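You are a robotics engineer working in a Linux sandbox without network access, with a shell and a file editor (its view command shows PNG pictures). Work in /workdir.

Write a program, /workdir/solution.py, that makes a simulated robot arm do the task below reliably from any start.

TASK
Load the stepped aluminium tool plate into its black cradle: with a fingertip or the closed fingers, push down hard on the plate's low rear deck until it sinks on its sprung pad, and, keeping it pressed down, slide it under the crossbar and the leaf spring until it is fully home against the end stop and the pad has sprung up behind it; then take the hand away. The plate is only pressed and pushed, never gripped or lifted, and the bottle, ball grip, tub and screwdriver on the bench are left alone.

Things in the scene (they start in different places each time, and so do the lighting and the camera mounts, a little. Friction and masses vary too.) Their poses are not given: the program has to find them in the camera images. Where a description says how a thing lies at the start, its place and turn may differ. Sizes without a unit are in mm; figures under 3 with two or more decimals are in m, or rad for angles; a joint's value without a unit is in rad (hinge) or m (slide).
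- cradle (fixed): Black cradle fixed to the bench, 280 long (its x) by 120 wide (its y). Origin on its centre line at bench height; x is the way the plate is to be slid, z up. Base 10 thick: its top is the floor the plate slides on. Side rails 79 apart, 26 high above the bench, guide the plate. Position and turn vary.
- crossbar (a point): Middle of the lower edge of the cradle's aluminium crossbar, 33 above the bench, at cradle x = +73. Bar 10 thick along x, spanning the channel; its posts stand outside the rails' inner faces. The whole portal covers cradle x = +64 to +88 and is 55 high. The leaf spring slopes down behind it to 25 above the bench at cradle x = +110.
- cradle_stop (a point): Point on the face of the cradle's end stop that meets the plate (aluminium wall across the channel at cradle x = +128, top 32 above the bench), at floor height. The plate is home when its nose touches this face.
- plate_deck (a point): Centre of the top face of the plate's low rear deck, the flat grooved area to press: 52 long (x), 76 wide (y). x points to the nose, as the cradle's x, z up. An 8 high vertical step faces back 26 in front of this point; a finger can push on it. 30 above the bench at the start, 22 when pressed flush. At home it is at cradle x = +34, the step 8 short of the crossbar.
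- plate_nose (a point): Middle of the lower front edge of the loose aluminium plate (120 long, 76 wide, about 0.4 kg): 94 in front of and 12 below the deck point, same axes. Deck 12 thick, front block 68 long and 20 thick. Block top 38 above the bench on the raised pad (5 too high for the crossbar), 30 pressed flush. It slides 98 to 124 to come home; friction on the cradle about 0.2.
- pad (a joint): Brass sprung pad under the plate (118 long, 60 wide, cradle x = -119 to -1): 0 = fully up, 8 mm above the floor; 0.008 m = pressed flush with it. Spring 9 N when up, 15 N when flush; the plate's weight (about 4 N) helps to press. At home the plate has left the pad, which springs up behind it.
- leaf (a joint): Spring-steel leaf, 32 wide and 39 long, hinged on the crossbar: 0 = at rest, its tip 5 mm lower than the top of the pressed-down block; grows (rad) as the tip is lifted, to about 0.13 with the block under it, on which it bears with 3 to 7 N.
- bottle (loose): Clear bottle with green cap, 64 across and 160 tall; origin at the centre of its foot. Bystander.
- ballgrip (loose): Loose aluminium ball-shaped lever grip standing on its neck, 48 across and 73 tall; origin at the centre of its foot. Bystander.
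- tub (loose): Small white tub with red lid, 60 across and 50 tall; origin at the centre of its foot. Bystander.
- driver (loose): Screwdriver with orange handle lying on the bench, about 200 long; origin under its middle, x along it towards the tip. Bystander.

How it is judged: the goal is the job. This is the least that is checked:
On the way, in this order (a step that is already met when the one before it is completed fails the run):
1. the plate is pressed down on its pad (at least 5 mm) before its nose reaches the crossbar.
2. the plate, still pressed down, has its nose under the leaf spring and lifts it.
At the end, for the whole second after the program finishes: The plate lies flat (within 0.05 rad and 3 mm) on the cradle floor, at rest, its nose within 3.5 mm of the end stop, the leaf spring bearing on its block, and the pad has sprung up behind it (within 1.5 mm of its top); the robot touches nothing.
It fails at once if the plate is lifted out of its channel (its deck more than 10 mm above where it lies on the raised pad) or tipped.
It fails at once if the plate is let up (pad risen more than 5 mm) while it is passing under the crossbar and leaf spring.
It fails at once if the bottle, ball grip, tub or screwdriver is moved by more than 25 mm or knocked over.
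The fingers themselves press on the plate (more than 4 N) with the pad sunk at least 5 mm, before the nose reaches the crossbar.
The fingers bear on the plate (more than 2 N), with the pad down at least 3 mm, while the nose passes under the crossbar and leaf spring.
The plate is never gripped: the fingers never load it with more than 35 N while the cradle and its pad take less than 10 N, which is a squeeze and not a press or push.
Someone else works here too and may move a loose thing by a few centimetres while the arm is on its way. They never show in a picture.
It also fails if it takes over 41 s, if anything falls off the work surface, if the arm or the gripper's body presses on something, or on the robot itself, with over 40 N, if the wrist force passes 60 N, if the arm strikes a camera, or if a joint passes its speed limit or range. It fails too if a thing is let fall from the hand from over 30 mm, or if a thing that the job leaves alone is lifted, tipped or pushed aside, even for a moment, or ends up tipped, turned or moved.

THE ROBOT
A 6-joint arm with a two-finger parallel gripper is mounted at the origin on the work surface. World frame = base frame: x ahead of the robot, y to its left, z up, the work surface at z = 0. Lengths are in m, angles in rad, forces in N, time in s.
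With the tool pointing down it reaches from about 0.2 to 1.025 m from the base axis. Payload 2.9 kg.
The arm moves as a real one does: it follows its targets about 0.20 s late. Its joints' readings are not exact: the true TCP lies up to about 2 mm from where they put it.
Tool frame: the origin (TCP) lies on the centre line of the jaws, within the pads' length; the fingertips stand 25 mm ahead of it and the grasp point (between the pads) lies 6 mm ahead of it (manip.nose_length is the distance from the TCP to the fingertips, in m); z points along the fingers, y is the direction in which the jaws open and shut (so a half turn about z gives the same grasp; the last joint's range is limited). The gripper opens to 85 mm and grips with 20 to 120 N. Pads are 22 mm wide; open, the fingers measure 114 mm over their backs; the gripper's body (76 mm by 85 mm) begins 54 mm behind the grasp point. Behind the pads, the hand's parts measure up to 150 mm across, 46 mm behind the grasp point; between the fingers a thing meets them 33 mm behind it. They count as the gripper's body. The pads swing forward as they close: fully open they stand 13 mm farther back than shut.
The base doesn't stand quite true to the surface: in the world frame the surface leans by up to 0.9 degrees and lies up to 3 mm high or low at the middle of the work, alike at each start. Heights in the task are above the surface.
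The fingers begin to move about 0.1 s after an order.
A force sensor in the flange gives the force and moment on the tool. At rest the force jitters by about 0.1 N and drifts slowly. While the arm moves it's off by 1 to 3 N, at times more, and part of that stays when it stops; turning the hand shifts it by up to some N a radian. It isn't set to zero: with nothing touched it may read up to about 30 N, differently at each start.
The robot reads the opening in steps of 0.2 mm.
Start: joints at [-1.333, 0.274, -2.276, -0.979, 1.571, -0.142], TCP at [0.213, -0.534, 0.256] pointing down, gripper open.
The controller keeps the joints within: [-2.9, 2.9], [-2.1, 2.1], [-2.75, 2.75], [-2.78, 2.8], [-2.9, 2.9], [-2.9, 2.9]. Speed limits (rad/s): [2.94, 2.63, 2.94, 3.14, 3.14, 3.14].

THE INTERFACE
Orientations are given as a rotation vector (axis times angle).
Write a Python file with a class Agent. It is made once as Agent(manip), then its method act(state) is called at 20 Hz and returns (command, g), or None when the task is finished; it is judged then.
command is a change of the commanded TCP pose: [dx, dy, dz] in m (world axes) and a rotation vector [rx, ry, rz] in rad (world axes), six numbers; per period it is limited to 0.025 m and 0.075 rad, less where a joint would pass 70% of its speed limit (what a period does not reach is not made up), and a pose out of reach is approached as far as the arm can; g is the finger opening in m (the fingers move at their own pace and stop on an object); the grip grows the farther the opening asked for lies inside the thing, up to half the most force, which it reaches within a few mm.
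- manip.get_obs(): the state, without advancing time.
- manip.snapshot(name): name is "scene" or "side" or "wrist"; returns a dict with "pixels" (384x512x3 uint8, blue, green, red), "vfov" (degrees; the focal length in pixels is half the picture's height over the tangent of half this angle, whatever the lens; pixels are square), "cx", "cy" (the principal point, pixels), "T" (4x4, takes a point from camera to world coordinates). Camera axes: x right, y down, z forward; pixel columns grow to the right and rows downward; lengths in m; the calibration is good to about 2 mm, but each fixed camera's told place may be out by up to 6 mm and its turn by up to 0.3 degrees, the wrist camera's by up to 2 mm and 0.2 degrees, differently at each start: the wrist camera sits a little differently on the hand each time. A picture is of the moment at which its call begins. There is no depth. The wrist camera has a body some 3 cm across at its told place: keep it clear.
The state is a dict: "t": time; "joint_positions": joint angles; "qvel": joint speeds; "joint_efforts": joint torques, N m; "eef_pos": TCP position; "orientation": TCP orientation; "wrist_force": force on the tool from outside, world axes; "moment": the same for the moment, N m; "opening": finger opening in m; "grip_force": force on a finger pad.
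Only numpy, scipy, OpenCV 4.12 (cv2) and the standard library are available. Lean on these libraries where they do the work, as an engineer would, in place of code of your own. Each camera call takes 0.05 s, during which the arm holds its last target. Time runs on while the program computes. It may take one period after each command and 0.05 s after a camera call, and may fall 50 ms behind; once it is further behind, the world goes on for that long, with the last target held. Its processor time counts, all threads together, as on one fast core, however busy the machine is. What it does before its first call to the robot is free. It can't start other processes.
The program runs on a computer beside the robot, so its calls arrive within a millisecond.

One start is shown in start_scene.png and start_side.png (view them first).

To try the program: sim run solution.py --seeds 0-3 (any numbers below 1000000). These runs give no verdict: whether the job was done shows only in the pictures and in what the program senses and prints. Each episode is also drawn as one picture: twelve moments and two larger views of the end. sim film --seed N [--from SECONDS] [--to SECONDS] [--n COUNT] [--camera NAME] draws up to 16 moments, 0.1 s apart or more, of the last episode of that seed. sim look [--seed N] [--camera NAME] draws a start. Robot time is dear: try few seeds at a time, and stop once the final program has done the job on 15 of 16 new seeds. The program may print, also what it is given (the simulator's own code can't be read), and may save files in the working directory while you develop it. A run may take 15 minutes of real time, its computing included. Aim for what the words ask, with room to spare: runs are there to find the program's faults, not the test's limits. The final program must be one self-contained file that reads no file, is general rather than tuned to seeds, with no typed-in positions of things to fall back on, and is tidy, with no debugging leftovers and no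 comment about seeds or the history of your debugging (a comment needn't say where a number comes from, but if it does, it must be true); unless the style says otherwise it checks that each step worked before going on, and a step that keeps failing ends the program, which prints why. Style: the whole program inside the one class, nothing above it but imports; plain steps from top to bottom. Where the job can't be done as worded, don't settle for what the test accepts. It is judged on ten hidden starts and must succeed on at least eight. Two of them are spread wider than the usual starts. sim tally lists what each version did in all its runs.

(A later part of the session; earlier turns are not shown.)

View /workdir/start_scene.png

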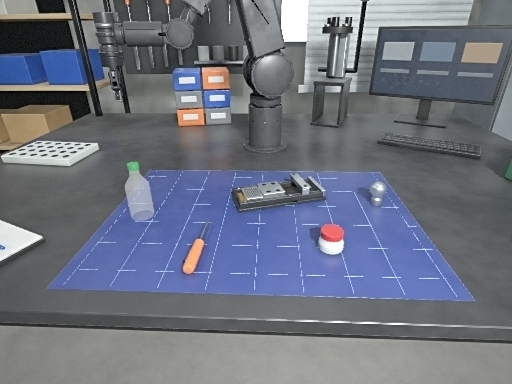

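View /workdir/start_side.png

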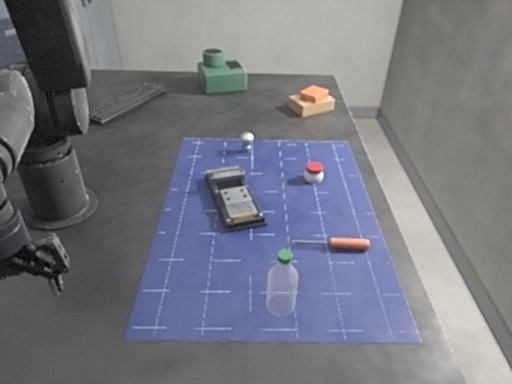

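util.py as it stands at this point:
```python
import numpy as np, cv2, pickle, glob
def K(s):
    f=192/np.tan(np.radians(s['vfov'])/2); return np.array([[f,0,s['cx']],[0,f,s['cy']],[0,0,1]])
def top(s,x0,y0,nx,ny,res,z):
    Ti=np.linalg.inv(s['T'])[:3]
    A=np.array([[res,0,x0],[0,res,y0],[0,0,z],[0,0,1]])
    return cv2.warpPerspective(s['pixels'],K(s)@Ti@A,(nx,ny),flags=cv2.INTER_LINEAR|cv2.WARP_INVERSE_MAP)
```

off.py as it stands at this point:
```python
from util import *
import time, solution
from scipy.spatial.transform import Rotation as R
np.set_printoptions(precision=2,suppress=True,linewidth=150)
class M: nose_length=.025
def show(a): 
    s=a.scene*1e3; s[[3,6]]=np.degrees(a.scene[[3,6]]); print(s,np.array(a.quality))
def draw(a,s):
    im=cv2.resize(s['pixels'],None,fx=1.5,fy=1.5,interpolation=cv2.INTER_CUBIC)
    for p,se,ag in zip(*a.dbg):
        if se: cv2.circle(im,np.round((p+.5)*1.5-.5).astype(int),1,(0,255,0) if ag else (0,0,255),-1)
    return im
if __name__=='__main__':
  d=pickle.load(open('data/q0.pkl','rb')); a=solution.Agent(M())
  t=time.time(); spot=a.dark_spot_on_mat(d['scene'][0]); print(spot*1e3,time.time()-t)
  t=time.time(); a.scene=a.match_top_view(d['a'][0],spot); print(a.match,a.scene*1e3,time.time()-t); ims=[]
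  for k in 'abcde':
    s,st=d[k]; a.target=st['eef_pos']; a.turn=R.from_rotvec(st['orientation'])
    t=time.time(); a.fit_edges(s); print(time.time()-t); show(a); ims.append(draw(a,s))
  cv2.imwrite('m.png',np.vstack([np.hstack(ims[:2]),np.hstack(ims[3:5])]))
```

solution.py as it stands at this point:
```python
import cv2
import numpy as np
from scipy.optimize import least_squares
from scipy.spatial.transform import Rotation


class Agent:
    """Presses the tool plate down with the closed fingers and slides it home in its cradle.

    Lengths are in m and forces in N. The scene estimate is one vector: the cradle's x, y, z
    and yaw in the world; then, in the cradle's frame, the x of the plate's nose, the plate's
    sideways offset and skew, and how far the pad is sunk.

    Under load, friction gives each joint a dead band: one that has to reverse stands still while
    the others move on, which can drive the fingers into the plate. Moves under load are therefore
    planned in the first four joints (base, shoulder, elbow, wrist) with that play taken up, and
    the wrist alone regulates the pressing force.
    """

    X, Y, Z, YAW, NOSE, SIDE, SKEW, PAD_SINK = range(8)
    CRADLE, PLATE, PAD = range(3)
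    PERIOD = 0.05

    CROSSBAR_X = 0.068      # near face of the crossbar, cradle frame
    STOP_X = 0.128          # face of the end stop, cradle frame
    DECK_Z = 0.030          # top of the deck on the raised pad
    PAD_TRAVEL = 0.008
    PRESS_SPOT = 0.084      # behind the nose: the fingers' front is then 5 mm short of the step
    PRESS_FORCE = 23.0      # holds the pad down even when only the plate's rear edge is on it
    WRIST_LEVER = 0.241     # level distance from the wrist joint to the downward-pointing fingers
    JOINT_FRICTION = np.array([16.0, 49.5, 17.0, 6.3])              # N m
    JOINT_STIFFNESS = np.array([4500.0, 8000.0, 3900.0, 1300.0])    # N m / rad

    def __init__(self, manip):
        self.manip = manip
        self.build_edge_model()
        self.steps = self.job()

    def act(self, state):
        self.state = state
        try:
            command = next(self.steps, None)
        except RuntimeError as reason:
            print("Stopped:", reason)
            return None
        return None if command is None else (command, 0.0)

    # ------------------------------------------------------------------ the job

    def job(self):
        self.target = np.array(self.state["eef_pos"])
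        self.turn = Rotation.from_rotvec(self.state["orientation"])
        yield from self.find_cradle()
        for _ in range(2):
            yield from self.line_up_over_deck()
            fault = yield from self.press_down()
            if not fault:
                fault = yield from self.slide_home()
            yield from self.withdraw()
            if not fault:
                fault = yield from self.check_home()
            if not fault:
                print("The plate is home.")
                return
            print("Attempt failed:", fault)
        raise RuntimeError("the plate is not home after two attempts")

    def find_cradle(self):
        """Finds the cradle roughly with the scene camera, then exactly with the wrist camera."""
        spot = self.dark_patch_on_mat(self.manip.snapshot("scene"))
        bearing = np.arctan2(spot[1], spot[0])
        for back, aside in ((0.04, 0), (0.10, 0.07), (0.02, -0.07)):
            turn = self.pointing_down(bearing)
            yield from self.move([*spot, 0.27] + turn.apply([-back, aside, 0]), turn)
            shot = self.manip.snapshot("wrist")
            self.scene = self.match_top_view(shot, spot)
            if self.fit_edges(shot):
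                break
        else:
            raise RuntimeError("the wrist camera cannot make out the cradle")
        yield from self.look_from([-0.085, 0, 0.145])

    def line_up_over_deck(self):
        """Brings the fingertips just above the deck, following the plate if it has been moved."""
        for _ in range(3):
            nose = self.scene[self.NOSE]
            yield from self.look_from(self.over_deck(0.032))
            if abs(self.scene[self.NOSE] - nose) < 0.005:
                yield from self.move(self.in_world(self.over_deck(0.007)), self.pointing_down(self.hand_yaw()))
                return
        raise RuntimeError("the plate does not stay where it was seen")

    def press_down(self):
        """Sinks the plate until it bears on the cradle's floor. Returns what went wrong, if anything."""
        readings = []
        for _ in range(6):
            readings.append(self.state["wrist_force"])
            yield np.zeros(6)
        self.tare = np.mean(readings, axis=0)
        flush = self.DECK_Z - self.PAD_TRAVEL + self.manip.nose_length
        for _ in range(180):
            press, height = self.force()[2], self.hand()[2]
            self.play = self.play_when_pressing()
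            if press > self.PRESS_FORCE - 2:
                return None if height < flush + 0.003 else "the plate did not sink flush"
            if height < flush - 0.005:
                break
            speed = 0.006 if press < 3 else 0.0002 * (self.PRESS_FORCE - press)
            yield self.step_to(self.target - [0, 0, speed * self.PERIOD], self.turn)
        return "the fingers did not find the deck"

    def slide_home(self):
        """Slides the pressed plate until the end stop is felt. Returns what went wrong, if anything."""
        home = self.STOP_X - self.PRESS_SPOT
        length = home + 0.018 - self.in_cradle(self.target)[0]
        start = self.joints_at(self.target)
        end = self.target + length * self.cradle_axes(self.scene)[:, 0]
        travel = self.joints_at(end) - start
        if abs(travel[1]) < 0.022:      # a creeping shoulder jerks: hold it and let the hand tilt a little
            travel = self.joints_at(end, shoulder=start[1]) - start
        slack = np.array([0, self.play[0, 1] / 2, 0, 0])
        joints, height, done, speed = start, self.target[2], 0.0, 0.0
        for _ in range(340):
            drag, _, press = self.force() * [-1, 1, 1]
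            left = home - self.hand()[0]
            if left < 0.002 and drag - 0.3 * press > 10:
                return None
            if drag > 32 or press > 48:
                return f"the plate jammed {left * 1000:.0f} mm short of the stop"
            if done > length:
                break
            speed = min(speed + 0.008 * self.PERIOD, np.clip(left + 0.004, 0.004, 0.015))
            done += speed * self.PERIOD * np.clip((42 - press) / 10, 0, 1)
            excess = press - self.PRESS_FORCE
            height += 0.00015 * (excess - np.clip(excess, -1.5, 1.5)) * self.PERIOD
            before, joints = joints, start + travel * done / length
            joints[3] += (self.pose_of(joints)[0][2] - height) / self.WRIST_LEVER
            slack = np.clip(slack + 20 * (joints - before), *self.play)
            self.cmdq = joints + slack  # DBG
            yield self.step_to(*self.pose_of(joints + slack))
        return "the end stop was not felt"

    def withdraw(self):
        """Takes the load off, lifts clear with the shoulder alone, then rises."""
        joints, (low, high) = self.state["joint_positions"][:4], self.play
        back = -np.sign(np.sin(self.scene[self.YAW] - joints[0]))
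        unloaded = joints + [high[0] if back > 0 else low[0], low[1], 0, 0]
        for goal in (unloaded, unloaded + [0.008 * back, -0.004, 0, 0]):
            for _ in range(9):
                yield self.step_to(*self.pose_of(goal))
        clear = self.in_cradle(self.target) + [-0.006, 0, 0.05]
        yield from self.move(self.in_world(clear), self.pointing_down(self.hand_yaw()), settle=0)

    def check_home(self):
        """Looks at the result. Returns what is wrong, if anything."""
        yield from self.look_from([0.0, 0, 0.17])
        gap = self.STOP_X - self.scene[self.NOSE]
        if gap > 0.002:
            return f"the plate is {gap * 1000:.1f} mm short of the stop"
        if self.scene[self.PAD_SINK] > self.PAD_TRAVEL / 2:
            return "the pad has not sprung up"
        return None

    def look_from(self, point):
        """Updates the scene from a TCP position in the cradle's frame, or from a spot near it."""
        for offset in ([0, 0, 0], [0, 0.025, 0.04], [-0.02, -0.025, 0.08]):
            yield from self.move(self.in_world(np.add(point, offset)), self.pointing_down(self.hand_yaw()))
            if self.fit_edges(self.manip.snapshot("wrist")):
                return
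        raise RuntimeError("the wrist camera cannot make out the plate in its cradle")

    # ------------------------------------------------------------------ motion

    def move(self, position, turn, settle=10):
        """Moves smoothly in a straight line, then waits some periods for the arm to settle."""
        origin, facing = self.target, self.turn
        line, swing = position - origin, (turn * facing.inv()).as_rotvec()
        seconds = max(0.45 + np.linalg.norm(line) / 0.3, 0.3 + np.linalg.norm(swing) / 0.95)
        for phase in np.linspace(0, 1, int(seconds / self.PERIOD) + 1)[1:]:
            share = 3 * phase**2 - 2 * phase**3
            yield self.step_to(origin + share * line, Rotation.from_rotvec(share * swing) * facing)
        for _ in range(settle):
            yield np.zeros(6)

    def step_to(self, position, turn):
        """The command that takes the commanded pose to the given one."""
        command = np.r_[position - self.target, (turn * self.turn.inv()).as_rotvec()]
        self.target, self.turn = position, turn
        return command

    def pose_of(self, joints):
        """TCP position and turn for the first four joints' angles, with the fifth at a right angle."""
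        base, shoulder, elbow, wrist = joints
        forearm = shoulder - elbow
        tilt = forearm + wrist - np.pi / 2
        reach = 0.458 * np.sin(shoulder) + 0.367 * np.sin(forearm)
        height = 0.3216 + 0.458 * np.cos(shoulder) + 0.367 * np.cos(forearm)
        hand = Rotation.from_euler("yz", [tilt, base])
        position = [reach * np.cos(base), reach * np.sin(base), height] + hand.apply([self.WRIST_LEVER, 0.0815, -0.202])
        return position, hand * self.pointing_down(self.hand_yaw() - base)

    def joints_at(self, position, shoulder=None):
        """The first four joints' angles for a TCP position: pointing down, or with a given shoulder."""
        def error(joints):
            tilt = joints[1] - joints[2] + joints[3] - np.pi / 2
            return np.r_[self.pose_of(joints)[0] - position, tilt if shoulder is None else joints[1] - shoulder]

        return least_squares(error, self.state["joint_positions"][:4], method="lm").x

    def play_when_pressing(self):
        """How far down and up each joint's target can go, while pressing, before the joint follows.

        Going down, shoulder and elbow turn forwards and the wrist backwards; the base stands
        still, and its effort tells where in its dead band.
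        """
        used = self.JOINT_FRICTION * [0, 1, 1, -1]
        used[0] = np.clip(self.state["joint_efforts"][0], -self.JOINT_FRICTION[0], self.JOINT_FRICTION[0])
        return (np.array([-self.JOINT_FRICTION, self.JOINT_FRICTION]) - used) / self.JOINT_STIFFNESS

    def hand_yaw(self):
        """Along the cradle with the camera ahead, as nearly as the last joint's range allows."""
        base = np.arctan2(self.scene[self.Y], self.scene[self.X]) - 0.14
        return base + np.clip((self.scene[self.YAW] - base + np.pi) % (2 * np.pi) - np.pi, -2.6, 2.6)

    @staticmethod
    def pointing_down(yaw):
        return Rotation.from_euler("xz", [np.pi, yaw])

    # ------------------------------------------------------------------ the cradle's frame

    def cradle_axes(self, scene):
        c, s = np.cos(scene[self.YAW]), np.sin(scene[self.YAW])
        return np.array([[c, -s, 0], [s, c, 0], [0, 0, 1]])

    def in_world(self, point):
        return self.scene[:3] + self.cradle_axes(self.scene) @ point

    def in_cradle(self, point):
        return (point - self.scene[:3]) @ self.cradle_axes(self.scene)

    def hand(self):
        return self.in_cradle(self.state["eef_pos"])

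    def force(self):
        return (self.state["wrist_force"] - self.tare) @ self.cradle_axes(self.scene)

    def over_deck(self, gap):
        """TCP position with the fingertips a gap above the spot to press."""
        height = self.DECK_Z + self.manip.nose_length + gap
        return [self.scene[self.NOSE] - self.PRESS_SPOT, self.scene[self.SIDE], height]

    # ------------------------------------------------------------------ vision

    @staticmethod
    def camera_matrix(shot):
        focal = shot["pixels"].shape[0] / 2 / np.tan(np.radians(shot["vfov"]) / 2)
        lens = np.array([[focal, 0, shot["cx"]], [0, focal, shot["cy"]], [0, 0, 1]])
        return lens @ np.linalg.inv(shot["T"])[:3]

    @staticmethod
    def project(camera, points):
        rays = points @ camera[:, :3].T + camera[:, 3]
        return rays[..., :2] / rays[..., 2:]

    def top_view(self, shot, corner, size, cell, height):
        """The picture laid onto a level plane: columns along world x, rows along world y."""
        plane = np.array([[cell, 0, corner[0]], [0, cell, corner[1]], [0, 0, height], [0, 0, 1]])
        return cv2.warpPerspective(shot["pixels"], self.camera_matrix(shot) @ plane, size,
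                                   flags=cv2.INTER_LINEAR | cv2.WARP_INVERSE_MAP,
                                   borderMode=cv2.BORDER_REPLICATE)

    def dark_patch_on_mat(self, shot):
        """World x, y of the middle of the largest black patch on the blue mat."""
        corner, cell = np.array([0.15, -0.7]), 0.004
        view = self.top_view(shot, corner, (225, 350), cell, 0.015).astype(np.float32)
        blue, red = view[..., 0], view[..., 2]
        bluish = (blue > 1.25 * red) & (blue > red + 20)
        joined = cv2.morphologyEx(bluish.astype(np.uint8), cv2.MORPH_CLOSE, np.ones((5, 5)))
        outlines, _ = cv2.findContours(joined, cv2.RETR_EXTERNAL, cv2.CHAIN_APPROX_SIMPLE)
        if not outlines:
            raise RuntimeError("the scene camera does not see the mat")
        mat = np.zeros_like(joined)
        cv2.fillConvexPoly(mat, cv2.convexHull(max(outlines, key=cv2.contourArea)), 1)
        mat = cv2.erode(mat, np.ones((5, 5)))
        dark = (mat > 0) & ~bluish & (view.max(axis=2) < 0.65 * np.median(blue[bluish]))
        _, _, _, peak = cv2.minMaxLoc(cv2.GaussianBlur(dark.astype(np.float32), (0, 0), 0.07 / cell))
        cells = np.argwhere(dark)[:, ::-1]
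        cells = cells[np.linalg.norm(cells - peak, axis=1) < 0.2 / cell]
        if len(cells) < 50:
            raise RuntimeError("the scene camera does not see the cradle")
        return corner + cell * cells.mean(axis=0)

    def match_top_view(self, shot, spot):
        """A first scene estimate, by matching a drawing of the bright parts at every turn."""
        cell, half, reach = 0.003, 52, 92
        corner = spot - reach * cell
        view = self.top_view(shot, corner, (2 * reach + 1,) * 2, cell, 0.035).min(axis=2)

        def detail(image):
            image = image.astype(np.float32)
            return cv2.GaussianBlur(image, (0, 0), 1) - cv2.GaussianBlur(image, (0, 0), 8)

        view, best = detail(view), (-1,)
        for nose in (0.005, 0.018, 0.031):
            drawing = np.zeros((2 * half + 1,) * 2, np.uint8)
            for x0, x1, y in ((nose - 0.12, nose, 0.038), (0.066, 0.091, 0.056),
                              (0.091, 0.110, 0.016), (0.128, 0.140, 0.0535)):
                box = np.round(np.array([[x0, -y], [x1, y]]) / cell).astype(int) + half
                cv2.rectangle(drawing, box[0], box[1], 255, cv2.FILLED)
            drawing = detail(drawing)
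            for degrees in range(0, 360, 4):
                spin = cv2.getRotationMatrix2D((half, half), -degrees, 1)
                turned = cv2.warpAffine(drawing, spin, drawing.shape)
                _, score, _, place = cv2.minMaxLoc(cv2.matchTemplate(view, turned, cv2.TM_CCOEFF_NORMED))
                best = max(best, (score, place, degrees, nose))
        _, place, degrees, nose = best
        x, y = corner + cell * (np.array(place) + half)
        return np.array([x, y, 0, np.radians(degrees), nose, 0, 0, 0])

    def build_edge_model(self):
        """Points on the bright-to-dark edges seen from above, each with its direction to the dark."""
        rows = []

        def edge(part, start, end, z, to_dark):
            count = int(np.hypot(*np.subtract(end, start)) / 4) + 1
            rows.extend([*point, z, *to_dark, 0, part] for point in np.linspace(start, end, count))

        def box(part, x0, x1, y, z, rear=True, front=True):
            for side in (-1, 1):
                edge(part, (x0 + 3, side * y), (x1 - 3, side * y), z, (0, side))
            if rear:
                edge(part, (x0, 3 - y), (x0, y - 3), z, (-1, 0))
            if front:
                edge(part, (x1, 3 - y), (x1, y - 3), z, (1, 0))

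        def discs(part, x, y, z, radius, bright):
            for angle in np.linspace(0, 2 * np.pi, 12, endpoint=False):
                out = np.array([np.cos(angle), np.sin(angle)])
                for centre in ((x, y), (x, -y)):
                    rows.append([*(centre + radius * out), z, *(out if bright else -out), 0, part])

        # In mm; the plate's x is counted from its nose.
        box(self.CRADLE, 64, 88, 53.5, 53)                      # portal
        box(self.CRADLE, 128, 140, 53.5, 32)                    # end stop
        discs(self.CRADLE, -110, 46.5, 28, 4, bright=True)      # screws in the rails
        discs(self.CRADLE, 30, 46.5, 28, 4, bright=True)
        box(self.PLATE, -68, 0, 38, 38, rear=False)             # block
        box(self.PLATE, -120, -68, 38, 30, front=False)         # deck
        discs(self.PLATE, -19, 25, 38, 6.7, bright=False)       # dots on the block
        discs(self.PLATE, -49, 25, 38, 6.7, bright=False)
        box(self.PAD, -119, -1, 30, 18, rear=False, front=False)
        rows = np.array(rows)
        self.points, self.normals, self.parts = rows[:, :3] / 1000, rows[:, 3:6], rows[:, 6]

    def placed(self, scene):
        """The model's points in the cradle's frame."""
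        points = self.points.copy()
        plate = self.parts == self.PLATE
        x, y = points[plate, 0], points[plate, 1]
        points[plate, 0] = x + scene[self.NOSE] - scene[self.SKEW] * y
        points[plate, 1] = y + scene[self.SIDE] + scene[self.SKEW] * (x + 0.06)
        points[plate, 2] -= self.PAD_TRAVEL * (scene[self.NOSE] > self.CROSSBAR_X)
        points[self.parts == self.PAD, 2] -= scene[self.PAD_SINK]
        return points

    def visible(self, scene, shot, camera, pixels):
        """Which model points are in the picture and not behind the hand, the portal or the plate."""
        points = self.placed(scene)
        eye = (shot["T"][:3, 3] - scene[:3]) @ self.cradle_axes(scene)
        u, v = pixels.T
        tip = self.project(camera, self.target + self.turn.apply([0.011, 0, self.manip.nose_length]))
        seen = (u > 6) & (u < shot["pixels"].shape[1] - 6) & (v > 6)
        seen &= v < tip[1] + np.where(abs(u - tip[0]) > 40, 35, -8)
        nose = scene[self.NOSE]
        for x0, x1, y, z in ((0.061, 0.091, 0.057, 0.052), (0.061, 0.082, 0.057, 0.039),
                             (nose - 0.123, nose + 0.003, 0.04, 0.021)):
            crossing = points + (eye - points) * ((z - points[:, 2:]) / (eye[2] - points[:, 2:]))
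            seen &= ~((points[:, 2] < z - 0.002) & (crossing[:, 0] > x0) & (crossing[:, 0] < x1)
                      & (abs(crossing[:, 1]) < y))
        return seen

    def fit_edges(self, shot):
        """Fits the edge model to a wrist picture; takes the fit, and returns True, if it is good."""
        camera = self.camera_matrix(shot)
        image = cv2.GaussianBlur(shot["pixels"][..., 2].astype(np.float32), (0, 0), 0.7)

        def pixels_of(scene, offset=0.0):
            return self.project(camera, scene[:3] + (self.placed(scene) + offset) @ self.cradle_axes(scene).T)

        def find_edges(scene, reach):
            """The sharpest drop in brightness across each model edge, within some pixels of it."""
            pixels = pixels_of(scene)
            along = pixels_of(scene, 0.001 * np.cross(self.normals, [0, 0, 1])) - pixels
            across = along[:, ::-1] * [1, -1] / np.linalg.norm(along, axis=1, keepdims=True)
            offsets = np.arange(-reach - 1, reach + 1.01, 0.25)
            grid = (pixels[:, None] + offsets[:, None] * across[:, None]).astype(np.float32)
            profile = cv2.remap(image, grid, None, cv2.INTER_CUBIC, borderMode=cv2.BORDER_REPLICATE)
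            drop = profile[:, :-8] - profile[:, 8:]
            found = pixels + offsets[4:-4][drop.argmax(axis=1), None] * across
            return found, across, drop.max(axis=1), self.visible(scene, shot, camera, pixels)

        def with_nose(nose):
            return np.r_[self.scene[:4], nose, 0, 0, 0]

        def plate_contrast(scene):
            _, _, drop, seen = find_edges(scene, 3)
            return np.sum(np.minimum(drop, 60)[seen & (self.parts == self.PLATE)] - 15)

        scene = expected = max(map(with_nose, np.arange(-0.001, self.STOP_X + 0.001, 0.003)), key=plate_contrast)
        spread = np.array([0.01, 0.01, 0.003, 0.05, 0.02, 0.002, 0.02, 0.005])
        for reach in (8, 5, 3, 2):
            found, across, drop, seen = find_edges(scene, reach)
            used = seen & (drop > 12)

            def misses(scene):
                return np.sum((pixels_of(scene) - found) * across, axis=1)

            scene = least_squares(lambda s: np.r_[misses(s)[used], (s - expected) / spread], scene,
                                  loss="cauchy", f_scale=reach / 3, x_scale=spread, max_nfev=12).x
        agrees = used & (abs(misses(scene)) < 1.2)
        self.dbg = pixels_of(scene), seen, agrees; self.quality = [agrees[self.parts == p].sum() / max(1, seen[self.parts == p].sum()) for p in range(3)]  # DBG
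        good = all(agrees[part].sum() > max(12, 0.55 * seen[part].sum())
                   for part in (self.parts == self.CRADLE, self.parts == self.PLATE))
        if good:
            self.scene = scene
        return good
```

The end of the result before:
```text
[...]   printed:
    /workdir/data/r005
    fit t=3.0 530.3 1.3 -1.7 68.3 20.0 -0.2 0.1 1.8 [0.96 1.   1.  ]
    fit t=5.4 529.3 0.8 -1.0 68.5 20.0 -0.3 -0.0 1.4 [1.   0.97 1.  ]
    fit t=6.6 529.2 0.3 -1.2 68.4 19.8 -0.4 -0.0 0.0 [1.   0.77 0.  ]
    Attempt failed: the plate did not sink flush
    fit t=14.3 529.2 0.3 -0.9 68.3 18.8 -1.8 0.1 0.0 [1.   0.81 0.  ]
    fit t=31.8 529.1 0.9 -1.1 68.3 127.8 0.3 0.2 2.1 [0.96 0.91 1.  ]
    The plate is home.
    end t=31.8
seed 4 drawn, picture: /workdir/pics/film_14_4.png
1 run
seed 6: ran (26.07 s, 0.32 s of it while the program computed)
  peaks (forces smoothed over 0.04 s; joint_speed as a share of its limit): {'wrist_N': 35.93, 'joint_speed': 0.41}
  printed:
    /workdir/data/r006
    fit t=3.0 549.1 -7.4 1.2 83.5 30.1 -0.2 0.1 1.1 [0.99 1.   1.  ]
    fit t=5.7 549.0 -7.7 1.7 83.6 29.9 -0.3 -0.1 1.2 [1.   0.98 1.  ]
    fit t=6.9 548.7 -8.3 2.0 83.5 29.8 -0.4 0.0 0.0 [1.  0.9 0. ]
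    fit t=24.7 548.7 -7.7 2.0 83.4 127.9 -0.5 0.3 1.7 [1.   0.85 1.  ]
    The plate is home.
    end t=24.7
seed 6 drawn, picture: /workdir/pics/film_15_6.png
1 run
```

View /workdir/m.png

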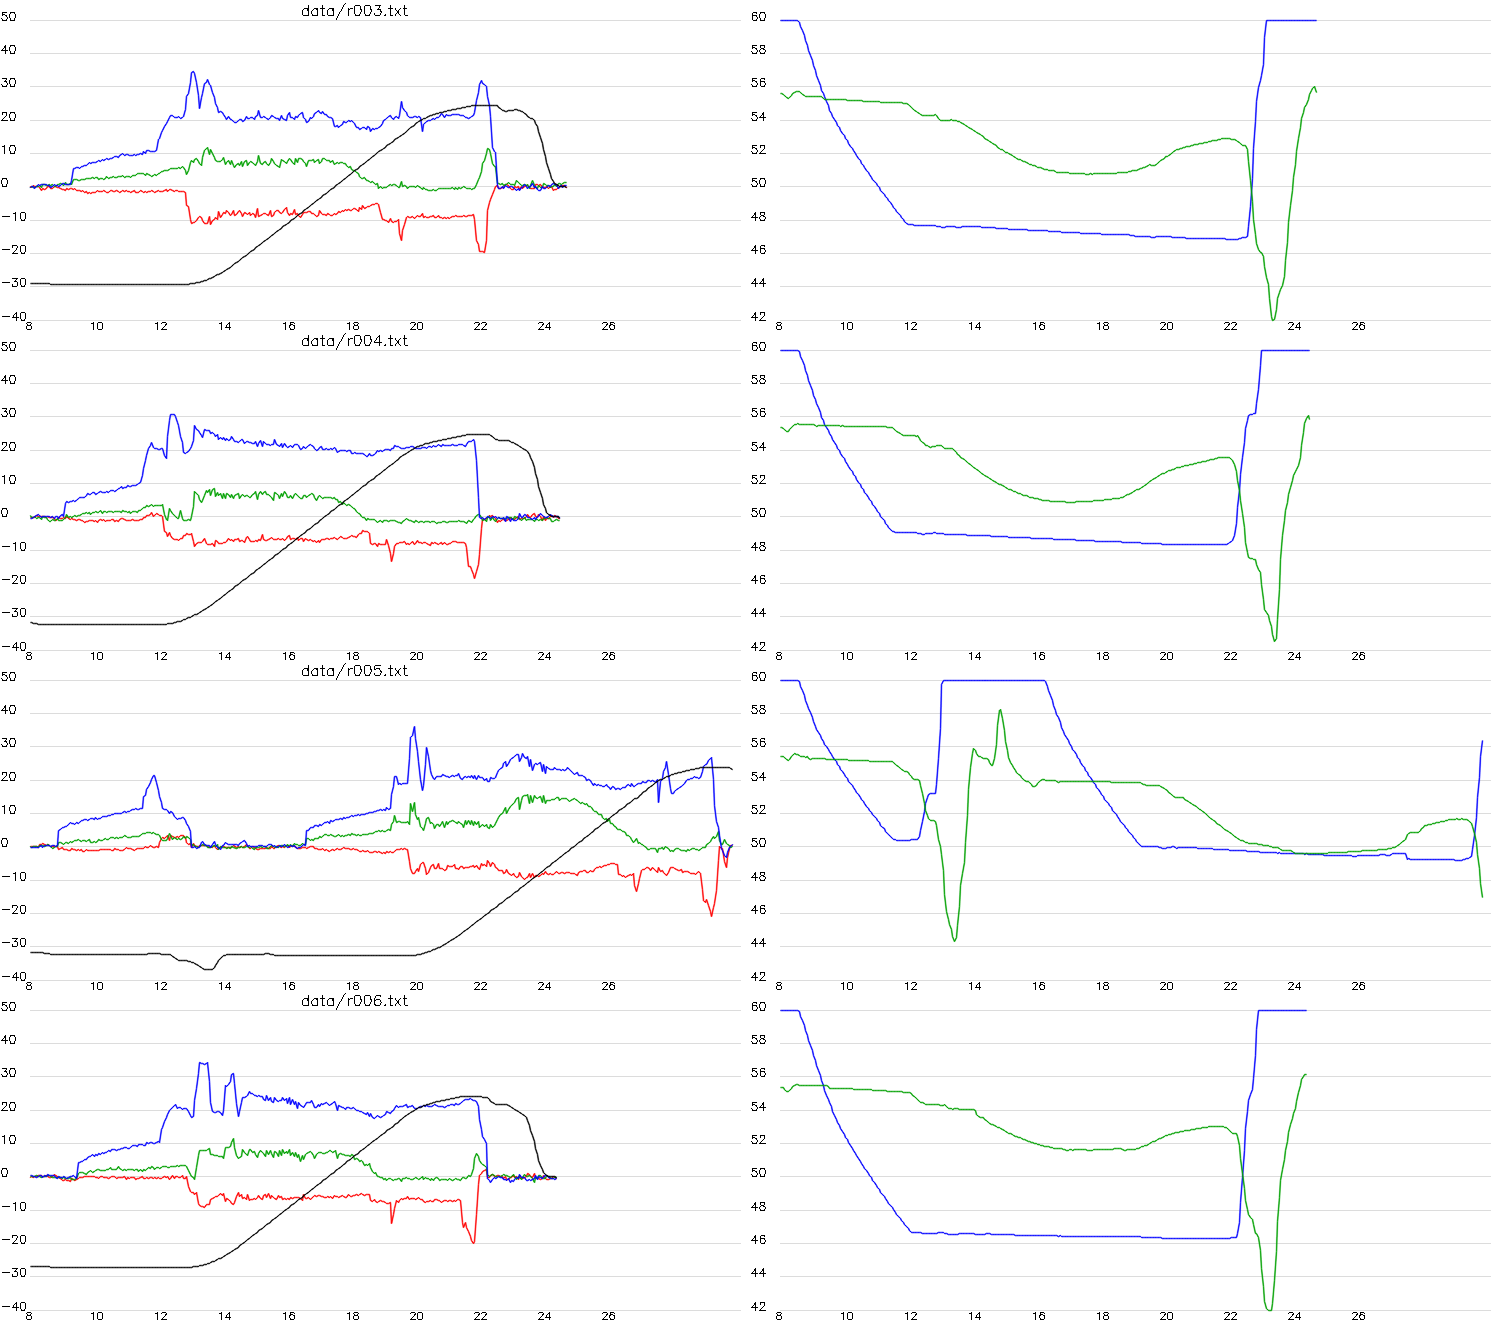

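```bash
cd /workdir; python3 - <<'E'
s=open('solution.py').read()
def rep(a,b):
    global s
    assert s.count(a)==1,a
    s=s.replace(a,b)
a=s.index("        for _ in range(180):"); b=s.index('        return "the fingers did not find the deck"')
s=s[:a]+'''        touch = self.hand()[2]
        for _ in range(180):
            press, height = self.force()[2], self.hand()[2]
            self.play = self.play_when_pressing()
            if press < 2.5:
                touch = height
            if press > self.PRESS_FORCE - 2:
                sunk = touch - height > 0.005 and height < flush + 0.0055
                return None if sunk else "the deck did not sink flush"
            if height < flush - 0.006:
                break
            speed = 0.006 if press < 2.5 else 0.0002 * (self.PRESS_FORCE - press)
            yield self.step_to(self.target - [0, 0, speed * self.PERIOD], self.turn)
'''+s[b:]
rep("self.over_deck(0.007)","self.over_deck(0.008)")
rep("low[0], low[1], 0, 0]","low[0], low[1] - 0.002, 0, 0]")
rep("[0.008 * back, -0.004, 0, 0]","[0.02 * back, -0.003, 0, 0]")
open('solution.py','w').write(s)
E
for s in $(seq 100 139); do sim look --seed $s --camera scene; done | awk '{print $2}' > looks.txt
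cat > co.py <<'E'
from util import *
import solution
class M: nose_length=.025
a=solution.Agent(M()); s=dict(pickle.load(open('data/q0.pkl','rb'))['scene'][0]); ims=[]
for f in open('looks.txt').read().split():
    s['pixels']=cv2.imread(f); p=a.dark_patch_on_mat(s); im=s['pixels'].copy()
    cv2.circle(im,a.project(a.camera_matrix(s),np.r_[p,.015]).astype(int),4,(0,255,0),-1)
    ims.append(cv2.resize(im[130:310,30:480],(360,144),interpolation=cv2.INTER_AREA))
cv2.imwrite('m.png',np.vstack([np.hstack(ims[i:i+4]) for i in range(0,40,4)]))
E
python3 co.py
```

View /workdir/m.png

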